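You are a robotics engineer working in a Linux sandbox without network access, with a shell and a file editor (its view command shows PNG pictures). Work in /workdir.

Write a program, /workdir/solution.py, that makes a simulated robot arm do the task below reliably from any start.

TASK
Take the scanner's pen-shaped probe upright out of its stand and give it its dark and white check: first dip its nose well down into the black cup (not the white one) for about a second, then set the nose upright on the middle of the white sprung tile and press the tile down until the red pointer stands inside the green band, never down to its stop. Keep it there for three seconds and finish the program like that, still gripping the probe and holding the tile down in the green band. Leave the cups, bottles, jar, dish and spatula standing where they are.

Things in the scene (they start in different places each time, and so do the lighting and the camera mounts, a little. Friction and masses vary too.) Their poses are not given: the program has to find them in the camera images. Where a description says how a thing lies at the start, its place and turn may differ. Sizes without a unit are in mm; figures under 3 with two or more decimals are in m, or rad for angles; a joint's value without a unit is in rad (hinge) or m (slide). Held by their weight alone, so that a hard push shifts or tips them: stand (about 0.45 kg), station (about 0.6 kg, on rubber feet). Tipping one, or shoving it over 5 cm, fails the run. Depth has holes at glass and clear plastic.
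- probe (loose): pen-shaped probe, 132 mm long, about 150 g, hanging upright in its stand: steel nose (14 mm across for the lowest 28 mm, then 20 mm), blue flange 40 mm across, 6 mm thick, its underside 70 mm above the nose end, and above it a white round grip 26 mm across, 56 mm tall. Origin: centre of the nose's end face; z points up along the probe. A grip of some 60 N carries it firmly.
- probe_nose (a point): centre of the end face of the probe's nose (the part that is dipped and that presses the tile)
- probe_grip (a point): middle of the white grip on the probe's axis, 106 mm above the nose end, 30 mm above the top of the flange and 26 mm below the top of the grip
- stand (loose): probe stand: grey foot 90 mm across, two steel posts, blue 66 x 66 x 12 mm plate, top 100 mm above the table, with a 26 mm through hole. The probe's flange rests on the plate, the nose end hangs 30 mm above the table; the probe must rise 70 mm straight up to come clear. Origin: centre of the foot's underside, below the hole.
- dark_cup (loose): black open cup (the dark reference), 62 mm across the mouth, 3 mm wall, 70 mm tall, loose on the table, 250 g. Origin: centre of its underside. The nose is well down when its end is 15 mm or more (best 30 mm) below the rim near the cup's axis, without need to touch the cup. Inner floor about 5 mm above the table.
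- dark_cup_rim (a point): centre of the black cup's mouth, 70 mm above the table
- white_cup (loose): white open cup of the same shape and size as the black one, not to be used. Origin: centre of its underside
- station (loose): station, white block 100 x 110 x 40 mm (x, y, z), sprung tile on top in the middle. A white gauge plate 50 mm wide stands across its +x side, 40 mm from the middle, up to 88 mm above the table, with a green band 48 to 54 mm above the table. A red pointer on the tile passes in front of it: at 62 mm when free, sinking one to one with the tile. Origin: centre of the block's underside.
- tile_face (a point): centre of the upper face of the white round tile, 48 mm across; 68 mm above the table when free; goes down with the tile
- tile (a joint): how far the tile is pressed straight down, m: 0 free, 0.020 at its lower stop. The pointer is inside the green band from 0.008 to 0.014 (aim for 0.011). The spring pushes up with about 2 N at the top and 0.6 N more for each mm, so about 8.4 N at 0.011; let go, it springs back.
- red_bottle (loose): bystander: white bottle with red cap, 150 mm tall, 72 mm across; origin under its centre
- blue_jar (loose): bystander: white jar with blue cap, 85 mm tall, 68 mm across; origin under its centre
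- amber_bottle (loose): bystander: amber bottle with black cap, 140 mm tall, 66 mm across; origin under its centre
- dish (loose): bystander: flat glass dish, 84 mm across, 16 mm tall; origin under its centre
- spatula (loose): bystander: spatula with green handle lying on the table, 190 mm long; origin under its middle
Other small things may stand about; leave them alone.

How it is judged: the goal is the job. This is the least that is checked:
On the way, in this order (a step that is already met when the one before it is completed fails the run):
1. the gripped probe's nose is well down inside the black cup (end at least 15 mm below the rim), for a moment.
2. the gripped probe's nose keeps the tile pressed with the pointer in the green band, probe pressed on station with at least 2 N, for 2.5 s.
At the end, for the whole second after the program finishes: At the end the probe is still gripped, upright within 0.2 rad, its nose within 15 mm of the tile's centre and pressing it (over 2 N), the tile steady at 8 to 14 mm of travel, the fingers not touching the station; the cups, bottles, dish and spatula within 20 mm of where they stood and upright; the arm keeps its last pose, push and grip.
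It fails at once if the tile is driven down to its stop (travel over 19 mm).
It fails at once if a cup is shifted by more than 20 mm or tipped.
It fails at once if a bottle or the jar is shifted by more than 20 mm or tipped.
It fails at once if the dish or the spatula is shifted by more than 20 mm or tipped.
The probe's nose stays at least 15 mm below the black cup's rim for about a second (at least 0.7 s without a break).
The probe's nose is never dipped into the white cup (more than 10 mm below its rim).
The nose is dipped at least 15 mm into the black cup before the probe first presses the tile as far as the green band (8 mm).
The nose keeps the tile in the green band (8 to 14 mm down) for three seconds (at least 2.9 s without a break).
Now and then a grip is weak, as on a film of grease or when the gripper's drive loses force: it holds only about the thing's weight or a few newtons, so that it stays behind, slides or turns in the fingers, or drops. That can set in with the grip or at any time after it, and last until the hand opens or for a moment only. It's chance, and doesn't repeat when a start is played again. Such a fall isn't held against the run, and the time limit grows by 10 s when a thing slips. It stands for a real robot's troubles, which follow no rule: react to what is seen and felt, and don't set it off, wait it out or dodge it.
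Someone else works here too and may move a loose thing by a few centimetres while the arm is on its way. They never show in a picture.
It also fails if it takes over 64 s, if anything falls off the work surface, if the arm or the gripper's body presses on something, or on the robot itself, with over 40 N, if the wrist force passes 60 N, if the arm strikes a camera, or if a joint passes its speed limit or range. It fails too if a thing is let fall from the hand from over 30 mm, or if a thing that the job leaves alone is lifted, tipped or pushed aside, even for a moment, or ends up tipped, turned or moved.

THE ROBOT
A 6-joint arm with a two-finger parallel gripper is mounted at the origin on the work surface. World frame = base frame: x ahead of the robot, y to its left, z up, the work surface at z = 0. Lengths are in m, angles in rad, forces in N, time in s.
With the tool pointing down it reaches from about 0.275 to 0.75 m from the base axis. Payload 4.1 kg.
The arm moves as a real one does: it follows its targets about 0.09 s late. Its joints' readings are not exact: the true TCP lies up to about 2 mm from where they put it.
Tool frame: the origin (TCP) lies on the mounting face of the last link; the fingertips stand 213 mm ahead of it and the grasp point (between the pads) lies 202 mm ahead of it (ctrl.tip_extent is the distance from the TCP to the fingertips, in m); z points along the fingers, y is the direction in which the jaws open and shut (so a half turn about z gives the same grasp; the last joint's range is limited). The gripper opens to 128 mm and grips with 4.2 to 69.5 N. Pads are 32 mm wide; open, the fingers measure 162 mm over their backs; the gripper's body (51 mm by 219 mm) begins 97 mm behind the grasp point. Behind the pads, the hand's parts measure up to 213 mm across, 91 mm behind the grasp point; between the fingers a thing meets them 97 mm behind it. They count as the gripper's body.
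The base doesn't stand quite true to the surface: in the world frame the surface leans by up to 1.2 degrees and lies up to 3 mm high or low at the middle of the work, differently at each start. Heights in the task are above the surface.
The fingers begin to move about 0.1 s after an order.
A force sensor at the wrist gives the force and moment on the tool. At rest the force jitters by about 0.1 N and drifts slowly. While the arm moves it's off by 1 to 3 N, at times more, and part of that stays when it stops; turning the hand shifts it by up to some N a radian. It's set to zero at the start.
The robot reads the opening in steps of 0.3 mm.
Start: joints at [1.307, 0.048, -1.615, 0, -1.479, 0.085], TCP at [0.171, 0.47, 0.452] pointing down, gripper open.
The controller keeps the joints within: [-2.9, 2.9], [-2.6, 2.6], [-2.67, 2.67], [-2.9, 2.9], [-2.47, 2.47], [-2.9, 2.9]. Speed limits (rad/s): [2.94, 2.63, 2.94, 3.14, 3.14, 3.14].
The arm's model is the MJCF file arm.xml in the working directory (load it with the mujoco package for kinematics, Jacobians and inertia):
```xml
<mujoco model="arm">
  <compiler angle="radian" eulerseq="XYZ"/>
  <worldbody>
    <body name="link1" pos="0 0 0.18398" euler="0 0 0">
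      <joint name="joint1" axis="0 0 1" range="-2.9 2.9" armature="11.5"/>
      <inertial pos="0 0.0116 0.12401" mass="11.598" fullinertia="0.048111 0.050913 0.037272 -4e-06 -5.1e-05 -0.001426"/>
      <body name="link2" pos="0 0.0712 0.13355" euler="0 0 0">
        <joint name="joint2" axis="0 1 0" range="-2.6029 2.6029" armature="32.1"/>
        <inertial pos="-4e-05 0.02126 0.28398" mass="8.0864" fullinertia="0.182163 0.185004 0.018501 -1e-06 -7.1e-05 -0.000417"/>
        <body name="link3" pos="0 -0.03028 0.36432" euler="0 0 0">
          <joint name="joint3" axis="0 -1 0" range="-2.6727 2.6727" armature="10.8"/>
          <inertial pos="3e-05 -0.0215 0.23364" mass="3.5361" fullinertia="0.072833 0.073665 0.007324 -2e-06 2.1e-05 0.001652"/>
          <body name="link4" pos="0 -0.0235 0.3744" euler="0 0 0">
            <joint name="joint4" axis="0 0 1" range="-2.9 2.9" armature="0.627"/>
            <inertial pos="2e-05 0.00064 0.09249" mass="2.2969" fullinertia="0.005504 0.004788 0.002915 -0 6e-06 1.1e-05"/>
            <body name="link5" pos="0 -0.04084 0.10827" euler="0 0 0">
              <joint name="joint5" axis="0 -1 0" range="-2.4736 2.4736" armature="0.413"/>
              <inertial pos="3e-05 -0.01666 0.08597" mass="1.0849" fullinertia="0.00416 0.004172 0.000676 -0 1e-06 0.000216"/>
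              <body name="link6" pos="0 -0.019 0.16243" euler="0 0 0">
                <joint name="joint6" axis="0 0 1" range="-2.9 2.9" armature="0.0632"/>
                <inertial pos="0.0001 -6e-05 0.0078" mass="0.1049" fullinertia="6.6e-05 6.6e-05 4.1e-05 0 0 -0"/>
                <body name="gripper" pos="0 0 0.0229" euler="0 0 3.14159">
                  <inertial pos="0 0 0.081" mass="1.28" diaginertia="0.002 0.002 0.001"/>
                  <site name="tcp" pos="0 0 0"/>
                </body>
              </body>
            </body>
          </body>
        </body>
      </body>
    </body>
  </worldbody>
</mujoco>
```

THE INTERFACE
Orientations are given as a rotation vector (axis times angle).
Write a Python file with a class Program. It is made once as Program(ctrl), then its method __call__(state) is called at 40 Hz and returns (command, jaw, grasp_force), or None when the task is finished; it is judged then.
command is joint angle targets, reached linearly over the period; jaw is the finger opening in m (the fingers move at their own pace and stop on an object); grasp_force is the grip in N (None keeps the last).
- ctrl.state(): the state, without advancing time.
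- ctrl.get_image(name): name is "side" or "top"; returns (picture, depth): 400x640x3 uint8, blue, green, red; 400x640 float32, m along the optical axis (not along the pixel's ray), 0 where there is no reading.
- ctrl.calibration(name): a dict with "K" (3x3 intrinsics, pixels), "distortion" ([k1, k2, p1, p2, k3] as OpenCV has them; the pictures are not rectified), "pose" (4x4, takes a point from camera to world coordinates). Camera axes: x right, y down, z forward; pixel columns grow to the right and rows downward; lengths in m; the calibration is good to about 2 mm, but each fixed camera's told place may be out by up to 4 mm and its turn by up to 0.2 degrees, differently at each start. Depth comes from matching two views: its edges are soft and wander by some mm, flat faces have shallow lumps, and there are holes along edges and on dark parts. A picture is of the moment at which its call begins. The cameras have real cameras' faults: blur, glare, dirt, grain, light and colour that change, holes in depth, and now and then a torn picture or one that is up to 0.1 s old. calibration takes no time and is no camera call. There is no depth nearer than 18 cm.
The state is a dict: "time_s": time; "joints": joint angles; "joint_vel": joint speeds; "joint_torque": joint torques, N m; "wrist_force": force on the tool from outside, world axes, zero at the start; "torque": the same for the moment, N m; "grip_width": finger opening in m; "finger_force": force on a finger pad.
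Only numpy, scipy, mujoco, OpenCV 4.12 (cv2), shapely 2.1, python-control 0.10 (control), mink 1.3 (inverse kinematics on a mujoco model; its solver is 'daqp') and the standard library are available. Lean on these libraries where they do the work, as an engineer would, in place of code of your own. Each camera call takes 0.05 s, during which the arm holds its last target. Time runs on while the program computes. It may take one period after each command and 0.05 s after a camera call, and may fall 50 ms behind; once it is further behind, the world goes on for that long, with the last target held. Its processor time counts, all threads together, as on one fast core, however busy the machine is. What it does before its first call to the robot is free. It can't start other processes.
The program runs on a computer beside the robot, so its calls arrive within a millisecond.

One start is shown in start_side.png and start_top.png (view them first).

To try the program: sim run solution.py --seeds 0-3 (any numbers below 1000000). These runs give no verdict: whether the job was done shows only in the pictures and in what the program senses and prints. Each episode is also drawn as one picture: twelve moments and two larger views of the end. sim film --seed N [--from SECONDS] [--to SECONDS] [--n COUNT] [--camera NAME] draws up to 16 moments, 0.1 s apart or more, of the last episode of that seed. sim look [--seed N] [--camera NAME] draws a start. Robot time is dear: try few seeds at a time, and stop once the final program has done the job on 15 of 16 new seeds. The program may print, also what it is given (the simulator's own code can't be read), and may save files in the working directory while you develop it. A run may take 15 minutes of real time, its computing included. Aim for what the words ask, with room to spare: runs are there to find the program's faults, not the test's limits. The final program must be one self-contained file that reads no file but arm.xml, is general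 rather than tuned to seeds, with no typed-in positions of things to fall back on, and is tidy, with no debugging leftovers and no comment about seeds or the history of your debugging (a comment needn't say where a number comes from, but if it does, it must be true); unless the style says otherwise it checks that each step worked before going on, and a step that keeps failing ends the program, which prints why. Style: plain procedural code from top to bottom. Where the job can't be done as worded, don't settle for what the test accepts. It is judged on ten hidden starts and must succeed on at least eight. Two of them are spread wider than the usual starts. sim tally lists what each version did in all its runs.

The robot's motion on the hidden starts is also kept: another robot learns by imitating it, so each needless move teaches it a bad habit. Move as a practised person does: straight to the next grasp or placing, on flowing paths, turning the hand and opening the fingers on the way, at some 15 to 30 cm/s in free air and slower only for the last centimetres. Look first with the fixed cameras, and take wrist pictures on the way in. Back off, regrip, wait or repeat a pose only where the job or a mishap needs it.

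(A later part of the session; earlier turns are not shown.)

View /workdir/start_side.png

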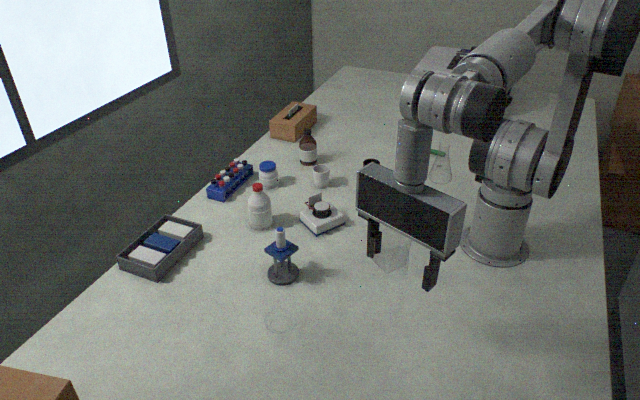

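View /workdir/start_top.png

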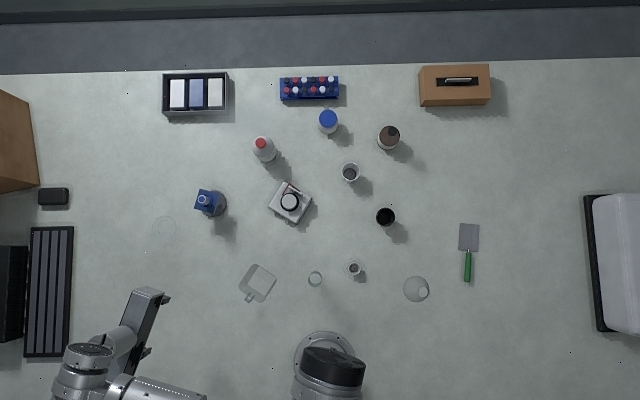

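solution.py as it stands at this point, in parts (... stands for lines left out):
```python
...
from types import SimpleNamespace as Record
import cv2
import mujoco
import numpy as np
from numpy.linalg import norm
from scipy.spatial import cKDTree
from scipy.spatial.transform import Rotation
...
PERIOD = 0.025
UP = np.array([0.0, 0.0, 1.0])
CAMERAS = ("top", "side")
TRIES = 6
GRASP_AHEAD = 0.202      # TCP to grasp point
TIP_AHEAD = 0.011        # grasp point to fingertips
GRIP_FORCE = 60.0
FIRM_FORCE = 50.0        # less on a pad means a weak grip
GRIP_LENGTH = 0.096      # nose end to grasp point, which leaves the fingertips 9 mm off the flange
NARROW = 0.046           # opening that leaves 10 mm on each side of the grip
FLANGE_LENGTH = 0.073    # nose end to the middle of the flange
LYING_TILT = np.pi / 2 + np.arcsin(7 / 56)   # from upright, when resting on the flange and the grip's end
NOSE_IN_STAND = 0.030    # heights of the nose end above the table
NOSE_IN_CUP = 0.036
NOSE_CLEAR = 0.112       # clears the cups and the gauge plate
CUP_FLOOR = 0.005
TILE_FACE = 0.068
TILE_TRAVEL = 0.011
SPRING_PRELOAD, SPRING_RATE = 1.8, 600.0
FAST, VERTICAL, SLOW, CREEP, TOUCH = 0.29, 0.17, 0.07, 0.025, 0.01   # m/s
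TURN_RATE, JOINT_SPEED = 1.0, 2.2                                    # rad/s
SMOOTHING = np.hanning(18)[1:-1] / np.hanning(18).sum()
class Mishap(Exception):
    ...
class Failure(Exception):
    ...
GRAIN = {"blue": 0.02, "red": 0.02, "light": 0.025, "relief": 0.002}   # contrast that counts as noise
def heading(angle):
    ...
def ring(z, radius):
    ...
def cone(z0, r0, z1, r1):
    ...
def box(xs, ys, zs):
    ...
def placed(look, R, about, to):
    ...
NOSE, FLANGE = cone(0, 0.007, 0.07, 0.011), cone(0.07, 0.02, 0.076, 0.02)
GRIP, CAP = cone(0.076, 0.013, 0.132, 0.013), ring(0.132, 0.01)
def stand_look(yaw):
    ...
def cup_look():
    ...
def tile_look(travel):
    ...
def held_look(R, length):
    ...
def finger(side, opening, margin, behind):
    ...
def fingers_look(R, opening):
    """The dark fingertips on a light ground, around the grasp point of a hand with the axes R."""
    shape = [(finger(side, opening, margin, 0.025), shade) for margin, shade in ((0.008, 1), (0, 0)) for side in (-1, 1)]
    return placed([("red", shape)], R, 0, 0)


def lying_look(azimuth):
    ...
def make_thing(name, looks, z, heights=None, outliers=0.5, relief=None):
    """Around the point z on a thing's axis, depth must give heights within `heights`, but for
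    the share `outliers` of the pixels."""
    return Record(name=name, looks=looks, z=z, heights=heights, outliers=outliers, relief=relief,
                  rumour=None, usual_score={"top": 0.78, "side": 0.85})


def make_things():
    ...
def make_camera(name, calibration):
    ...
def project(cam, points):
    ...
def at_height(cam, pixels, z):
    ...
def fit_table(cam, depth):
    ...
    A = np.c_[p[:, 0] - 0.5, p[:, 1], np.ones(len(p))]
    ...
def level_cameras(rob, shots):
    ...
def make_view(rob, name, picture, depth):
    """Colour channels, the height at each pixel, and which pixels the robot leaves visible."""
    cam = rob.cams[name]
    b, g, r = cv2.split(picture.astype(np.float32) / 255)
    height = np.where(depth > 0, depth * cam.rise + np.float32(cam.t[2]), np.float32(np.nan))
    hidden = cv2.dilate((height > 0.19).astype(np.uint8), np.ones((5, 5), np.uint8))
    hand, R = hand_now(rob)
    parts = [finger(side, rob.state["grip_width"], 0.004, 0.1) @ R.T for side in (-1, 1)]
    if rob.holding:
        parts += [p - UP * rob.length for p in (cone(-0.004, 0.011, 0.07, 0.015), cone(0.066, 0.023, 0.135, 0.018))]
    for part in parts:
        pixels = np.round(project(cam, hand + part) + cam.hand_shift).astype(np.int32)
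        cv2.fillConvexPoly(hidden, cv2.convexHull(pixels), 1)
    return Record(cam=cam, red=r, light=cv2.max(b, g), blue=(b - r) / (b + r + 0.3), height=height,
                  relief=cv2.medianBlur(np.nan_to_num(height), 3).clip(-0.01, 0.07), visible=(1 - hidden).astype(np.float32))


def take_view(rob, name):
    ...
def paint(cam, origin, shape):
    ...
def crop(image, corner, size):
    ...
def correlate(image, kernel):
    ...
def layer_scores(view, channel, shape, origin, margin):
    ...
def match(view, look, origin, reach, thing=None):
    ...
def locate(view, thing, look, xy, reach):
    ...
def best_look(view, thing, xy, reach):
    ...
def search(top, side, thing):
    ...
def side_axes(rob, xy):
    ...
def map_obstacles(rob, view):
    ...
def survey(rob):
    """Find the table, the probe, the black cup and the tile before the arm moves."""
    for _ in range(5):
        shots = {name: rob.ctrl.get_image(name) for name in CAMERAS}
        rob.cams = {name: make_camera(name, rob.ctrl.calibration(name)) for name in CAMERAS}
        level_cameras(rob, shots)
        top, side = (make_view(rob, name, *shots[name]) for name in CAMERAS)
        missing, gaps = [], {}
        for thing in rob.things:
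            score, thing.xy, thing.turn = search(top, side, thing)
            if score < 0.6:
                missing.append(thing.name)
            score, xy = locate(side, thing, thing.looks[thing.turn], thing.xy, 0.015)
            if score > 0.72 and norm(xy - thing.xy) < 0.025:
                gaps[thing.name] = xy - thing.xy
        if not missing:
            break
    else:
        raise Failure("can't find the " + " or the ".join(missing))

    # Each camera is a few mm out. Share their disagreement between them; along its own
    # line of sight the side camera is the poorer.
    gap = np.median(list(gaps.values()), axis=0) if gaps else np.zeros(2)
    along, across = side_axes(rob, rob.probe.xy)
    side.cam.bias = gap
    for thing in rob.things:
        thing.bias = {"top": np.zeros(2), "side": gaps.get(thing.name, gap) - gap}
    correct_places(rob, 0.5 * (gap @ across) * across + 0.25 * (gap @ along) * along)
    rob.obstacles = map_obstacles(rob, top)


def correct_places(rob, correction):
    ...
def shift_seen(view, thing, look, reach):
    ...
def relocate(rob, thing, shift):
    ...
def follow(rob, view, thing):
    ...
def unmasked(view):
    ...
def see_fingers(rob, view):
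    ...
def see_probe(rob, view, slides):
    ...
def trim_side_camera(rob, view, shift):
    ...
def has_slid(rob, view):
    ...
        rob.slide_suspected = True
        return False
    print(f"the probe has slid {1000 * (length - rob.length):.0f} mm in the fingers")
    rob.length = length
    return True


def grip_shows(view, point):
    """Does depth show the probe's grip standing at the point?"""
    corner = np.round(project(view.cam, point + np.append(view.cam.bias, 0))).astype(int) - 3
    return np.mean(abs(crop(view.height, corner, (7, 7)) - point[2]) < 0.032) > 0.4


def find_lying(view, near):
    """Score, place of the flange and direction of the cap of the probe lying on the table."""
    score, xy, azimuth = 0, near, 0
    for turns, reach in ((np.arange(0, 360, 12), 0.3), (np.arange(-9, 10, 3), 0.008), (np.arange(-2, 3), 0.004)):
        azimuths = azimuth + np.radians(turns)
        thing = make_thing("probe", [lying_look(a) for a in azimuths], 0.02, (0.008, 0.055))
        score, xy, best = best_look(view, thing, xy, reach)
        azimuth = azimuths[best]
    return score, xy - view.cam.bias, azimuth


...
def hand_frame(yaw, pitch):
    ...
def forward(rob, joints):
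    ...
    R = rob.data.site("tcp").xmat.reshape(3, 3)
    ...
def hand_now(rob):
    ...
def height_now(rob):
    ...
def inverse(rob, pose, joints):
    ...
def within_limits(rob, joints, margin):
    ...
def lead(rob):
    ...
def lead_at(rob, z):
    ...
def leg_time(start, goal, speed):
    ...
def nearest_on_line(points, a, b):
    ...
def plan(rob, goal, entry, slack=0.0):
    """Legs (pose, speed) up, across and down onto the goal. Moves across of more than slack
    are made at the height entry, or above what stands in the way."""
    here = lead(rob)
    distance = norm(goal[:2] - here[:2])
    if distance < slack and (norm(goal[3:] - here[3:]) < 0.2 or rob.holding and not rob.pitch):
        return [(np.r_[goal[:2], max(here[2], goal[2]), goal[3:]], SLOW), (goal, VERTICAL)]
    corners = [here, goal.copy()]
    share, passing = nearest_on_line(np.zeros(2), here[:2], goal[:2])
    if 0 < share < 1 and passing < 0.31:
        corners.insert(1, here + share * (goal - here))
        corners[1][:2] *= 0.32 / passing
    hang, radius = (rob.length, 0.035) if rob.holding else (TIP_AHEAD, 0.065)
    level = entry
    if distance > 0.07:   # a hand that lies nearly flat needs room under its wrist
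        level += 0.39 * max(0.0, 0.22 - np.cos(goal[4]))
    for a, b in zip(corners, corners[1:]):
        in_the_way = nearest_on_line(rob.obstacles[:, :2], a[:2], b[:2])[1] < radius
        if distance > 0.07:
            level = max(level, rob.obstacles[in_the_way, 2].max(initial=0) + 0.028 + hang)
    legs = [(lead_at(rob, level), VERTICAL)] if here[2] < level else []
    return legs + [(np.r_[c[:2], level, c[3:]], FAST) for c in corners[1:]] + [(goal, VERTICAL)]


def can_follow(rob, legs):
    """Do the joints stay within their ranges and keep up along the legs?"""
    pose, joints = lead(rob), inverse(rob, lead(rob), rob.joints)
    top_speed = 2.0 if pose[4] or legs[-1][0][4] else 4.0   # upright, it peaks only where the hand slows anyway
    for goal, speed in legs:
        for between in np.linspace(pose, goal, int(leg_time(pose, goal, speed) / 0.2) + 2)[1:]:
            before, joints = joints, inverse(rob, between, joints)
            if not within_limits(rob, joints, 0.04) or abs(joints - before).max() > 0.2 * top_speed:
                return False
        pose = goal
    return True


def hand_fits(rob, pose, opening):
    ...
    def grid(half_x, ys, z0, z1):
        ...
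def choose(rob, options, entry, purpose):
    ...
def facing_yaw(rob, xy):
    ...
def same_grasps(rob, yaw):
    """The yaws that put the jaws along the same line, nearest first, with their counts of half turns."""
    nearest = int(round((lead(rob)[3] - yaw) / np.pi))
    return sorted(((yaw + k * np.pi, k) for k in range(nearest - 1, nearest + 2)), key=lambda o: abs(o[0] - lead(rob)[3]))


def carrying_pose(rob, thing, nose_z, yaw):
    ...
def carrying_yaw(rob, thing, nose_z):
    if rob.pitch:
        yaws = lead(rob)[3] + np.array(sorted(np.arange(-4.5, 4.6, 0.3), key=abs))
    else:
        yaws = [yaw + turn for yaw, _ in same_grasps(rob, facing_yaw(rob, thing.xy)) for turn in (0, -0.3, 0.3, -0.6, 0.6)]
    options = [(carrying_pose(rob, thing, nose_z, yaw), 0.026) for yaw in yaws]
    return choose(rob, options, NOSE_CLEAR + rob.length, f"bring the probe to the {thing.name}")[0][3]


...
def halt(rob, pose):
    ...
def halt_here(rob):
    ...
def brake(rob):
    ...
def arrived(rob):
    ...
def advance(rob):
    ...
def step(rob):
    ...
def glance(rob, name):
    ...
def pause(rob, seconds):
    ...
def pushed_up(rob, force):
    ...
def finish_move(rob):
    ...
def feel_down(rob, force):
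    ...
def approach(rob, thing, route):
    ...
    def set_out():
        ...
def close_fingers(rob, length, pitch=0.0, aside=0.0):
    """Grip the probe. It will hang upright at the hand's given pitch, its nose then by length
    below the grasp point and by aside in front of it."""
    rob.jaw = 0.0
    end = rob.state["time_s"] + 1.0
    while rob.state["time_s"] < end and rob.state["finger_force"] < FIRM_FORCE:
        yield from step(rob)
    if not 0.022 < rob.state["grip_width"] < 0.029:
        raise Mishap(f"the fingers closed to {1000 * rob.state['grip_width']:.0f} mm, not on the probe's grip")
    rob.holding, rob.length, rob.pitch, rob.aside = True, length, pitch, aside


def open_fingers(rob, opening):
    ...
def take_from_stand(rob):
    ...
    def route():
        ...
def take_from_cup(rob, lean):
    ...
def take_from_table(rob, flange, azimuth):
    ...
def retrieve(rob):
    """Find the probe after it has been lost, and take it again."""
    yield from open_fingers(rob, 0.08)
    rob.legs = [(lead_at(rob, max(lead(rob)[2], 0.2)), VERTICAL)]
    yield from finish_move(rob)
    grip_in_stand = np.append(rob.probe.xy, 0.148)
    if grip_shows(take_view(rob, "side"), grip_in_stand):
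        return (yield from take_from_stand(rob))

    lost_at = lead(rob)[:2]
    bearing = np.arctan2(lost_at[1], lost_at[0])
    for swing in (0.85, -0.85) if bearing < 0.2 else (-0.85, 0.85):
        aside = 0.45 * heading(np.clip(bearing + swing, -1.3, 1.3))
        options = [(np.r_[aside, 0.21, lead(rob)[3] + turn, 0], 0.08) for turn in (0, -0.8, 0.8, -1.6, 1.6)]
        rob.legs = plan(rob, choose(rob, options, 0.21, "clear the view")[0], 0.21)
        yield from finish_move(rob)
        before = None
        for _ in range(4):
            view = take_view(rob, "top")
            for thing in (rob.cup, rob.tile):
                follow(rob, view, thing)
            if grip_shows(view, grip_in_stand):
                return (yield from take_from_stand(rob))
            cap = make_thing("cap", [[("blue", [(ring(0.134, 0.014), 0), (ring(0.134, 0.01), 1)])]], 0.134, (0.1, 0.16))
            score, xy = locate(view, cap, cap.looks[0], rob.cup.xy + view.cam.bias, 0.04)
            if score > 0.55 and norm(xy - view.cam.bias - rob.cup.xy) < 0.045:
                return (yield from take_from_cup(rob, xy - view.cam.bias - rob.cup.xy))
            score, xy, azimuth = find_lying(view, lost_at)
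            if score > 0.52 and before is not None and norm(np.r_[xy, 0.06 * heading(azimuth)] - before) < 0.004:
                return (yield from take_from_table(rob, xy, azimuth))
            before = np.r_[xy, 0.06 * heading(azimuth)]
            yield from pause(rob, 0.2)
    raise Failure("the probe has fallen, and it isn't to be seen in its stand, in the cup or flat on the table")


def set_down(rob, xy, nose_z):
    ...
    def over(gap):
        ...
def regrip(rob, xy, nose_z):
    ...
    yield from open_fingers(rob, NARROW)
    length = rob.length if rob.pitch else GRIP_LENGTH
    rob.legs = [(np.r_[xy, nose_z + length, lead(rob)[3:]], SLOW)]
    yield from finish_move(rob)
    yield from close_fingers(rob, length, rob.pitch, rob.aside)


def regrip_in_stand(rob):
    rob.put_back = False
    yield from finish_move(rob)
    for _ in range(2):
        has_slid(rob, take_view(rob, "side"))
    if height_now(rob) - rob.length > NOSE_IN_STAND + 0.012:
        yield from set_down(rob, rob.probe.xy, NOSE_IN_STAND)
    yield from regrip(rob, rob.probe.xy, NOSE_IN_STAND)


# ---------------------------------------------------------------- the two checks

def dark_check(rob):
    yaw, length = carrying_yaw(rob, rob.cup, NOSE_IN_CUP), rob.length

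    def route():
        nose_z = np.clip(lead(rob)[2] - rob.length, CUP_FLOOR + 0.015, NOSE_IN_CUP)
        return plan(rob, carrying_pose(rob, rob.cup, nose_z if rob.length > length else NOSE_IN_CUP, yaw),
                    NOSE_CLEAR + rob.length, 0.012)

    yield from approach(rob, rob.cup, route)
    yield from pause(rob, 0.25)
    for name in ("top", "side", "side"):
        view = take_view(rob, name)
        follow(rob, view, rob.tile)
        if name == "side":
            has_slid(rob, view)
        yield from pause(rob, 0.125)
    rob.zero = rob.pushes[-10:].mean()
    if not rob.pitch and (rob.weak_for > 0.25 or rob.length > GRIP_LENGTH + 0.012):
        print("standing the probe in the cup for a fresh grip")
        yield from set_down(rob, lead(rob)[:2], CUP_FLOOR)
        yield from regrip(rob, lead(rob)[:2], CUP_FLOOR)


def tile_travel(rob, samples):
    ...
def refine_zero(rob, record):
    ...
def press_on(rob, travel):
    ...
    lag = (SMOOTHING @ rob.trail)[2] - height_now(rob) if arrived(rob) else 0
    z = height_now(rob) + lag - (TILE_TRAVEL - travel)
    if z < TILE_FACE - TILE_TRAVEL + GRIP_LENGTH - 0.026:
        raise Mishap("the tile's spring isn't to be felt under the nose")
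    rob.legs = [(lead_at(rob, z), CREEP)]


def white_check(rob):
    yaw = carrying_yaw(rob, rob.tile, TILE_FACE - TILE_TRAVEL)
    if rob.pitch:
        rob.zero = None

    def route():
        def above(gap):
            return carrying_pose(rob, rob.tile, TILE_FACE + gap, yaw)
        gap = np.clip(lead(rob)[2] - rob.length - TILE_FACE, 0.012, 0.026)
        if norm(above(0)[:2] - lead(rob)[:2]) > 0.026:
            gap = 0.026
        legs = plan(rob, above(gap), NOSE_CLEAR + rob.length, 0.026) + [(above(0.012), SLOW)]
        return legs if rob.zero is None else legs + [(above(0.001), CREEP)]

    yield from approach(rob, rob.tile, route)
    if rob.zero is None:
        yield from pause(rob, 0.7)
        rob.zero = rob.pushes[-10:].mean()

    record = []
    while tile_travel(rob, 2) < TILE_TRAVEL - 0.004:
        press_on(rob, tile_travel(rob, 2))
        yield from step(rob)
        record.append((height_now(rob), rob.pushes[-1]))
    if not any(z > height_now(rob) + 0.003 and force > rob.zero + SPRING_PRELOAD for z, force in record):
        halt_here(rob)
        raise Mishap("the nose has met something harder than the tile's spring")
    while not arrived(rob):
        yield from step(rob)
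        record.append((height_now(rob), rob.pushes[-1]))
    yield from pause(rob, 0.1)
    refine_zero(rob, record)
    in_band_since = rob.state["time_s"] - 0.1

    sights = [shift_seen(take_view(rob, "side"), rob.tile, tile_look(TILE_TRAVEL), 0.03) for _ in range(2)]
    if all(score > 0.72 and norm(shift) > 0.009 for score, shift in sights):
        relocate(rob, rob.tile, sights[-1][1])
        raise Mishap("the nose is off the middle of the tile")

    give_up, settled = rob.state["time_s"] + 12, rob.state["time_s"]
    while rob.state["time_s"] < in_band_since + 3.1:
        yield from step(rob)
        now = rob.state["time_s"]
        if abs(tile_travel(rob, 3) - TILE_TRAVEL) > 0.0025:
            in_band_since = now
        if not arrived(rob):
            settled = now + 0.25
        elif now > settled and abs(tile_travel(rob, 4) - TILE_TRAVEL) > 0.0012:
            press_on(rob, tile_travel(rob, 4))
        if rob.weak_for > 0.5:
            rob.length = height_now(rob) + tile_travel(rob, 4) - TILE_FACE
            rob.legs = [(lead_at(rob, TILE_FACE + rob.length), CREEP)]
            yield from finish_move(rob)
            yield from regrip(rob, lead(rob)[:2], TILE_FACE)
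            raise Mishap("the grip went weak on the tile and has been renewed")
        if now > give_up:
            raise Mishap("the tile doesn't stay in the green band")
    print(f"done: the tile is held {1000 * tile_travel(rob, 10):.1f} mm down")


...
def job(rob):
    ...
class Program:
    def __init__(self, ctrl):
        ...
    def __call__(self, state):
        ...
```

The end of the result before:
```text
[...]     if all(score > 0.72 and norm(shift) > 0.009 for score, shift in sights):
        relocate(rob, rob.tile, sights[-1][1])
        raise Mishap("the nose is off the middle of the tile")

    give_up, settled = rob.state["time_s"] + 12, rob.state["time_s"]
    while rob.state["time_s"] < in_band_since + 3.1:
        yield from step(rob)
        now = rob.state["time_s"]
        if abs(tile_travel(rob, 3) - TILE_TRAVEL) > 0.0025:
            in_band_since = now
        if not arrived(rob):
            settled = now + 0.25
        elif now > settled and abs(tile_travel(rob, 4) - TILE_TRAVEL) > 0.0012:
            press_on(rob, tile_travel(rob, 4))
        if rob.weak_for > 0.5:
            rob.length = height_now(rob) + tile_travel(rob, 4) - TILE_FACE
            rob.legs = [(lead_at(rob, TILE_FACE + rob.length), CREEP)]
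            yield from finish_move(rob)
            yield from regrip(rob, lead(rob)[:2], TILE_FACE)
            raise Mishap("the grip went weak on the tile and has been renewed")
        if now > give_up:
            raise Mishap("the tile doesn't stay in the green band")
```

```bash
cd /workdir; python - <<'E'
s=open('solution.py').read()
def R(a,b):
    global s
    assert s.count(a)==1,(a,s.count(a)); s=s.replace(a,b)
R('''    grip_in_stand = np.append(rob.probe.xy, 0.148)
    if grip_shows(take_view(rob, "side"), grip_in_stand):''','''    if shows_in_stand(rob, take_view(rob, "side")):''')
R('''            for thing in (rob.cup, rob.tile):
                follow(rob, view, thing)
            if grip_shows(view, grip_in_stand):
                return (yield from take_from_stand(rob))
            cap = make_thing("cap", [[("blue", [(ring(0.134, 0.014), 0), (ring(0.134, 0.01), 1)])]], 0.134, (0.1, 0.16))
            score, xy = locate(view, cap, cap.looks[0], rob.cup.xy + view.cam.bias, 0.04)
            if score > 0.55 and norm(xy - view.cam.bias - rob.cup.xy) < 0.045:
                return (yield from take_from_cup(rob, xy - view.cam.bias - rob.cup.xy))
''','''            for thing in rob.things:
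                follow(rob, view, thing)
            if shows_in_stand(rob, view):
                return (yield from take_from_stand(rob))
            lean = find_in_cup(rob, view)
            if lean is not None:
                return (yield from take_from_cup(rob, lean))
''')
a=s.index("def grip_shows"); b=s.index("def find_lying")
s=s[:a]+'''def shows_in_stand(rob, view):
    """Does depth show the probe's grip above the stand?"""
    point = np.append(rob.probe.xy + view.cam.bias, 0.148)
    corner = np.round(project(view.cam, point)).astype(int) - 3
    return np.mean(abs(crop(view.height, corner, (7, 7)) - point[2]) < 0.032) > 0.4


def find_in_cup(rob, view):
    """Offset of the probe's cap from the black cup's axis; None if the probe doesn't stand in the cup."""
    z, cup = 0.134, rob.cup.xy + view.cam.bias
    look = [("blue", [(ring(z, 0.014), 0), (ring(z, 0.01), 1)])]
    score, xy = locate(view, make_thing("cap", [look], z, (0.1, 0.16)), look, cup, 0.04)
    return xy - cup if score > 0.55 and norm(xy - cup) < 0.045 else None


'''+s[b:]
R('''    rob.holding, rob.length, rob.pitch, rob.aside = True, length, pitch, aside
''','''    rob.holding, rob.slide_suspected = True, False
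    rob.length, rob.pitch, rob.aside = length, pitch, aside
''')
R('''    level = entry
    if distance > 0.07:   # a hand that lies nearly flat needs room under its wrist
        level += 0.39 * max(0.0, 0.22 - np.cos(goal[4]))
    for a, b in zip(corners, corners[1:]):
        in_the_way = nearest_on_line(rob.obstacles[:, :2], a[:2], b[:2])[1] < radius
        if distance > 0.07:
            level''','''    level = entry
    if distance > 0.07:
        level += 0.39 * max(0.0, 0.22 - np.cos(goal[4]))   # a nearly flat hand needs room under its wrist
        for a, b in zip(corners, corners[1:]):
            in_the_way = nearest_on_line(rob.obstacles[:, :2], a[:2], b[:2])[1] < radius
            level''')
R('''    shape = [(finger(side, opening, margin, 0.025), shade) for margin, shade in ((0.008, 1), (0, 0)) for side in (-1, 1)]''','''    shape = [(finger(side, opening, margin, 0.025), shade)
             for margin, shade in ((0.008, 1), (0, 0)) for side in (-1, 1)]''')
R('''height=height,
                  relief=cv2.medianBlur(np.nan_to_num(height), 3).clip(-0.01, 0.07), visible=''','''height=height,
                  relief=cv2.medianBlur(np.nan_to_num(height), 3).clip(-0.01, 0.07),
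                  visible=''')
R('''    return sorted(((yaw + k * np.pi, k) for k in range(nearest - 1, nearest + 2)), key=lambda o: abs(o[0] - lead(rob)[3]))''','''    yaws = [(yaw + k * np.pi, k) for k in range(nearest - 1, nearest + 2)]
    return sorted(yaws, key=lambda o: abs(o[0] - lead(rob)[3]))''')
R('''facing_yaw(rob, thing.xy)) for turn in''','''facing_yaw(rob, thing.xy))
                for turn in''')
R('''   # upright, it peaks only where the hand slows anyway''','''   # step() caps an upright hand's brief peaks''')
R('''    the share `outliers` of the pixels."""''','''    the share `outliers` of the pixels. `relief` is its shape shaded by height."""''')
R('''def dark_check(rob):
''','''def dark_check(rob):
    """Dip the nose into the black cup. The second at rest also gives the force's zero and a look at the tile."""
''')
R('''def white_check(rob):
''','''def white_check(rob):
    """Press the middle of the tile into the green band and keep it there for three seconds."""
''')
R('''def regrip_in_stand(rob):
''','''def regrip_in_stand(rob):
    """Let the probe back down into its stand and grip it anew."""
''')
open('solution.py','w').write(s)
E
awk 'length>120{print FNR}' solution.py; tail -58 solution.py; sim run solution.py --seeds 200-207 | sed 's/(forces smoothed.*limit)//'
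```

```text
            raise Mishap("the grip went weak on the tile and has been renewed")
        if now > give_up:
            raise Mishap("the tile doesn't stay in the green band")
    print(f"done: the tile is held {1000 * tile_travel(rob, 10):.1f} mm down")


# ---------------------------------------------------------------- the job

def job(rob):
    survey(rob)
    point, R = hand_now(rob)
    halt(rob, np.r_[point, np.arctan2(R[1, 1], R[0, 1]), 0])
    rob.command = rob.state["joints"]
    rob.joints = inverse(rob, lead(rob), rob.command)
    rob.start_offset = rob.command - rob.joints

    dipped = False
    for attempt in range(TRIES):
        try:
            if rob.put_back:
                yield from regrip_in_stand(rob)
            elif attempt and rob.holding:
                rob.legs = [(lead_at(rob, max(lead(rob)[2], TILE_FACE + 0.025 + rob.length)), VERTICAL)]
                yield from finish_move(rob)
            if not rob.holding:
                yield from retrieve(rob) if attempt else take_from_stand(rob)
            if not dipped:
                yield from dark_check(rob)
                dipped = True
            yield from white_check(rob)
            return
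        except Mishap as mishap:
            print(f"at {rob.state['time_s']:.1f} s: {mishap}")
            brake(rob)
            rob.zero = None
    raise Failure(f"still not done after {TRIES} tries")


class Program:
    def __init__(self, ctrl):
        model = mujoco.MjModel.from_xml_path("arm.xml")
        probe, cup, tile = things = make_things()
        rob = Record(ctrl=ctrl, model=model, data=mujoco.MjData(model), state=ctrl.state(),
                     things=things, probe=probe, cup=cup, tile=tile, side_errors=[],
                     holding=False, put_back=False, slide_suspected=False, weak_for=0,
                     pushes=np.zeros(40), zero=None, extra_periods=0)
        self.steps, self.started = job(rob), False

    def __call__(self, state):
        try:
            command = self.steps.send(state if self.started else None)
        except StopIteration:
            return None
        except Failure as failure:
            print("stopped:", failure)
            return None
        self.started = True
        return command
seed 200: ran (14.37 s, 0.39 s of it while the program computed)
  peaks : {'wrist_N': 6.44, 'joint_speed': 0.43}
  printed:
    done: the tile is held 10.8 mm down
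seed 201: ran (13.47 s, 0.38 s of it while the program computed)
  peaks : {'wrist_N': 6.99, 'joint_speed': 0.49}
  printed:
    done: the tile is held 10.9 mm down
seed 202: ran (12.85 s, 0.38 s of it while the program computed)
  peaks : {'wrist_N': 7.44, 'joint_speed': 0.57}
  printed:
    done: the tile is held 11.1 mm down
seed 203: ran (15.68 s, 0.38 s of it while the program computed)
  peaks : {'wrist_N': 6.51, 'joint_speed': 0.39}; upsets: ['station was moved 23 mm at 9.2 s']
  printed:
    the tile has been moved by 23 mm
    done: the tile is held 10.9 mm down
seed 204: ran (3.62 s, 1.82 s of it while the program computed)
  peaks : {'wrist_N': 0.04, 'joint_speed': 0.0}
  printed:
    stopped: can't find the probe
seed 205: ran (14.77 s, 0.35 s of it while the program computed)
  peaks : {'wrist_N': 6.23, 'joint_speed': 0.42}; upsets: ['station was moved 21 mm at 3.0 s']
  printed:
    the tile has been moved by 21 mm
    done: the tile is held 10.7 mm down
seed 206: ran (14.69 s, 0.37 s of it while the program computed)
  peaks : {'wrist_N': 7.15, 'joint_speed': 0.46}; upsets: ['station was moved 22 mm at 8.4 s']
  printed:
    the tile has been moved by 22 mm
    done: the tile is held 11.3 mm down
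seed 207: ran (13.84 s, 0.39 s of it while the program computed)
  peaks : {'wrist_N': 7.06, 'joint_speed': 0.48}; upsets: ['station was moved 16 mm at 7.1 s']
  printed:
    the tile has been moved by 17 mm
    done: the tile is held 10.8 mm down
seed 200 drawn, picture: /workdir/pics/film_128_200.png
seed 201 drawn, picture: /workdir/pics/film_128_201.png
seed 202 drawn, picture: /workdir/pics/film_128_202.png
seed 203 drawn, picture: /workdir/pics/film_128_203.png
seed 205 drawn, picture: /workdir/pics/film_128_205.png
seed 206 drawn, picture: /workdir/pics/film_128_206.png
seed 207 drawn, picture: /workdir/pics/film_128_207.png
8 run
```

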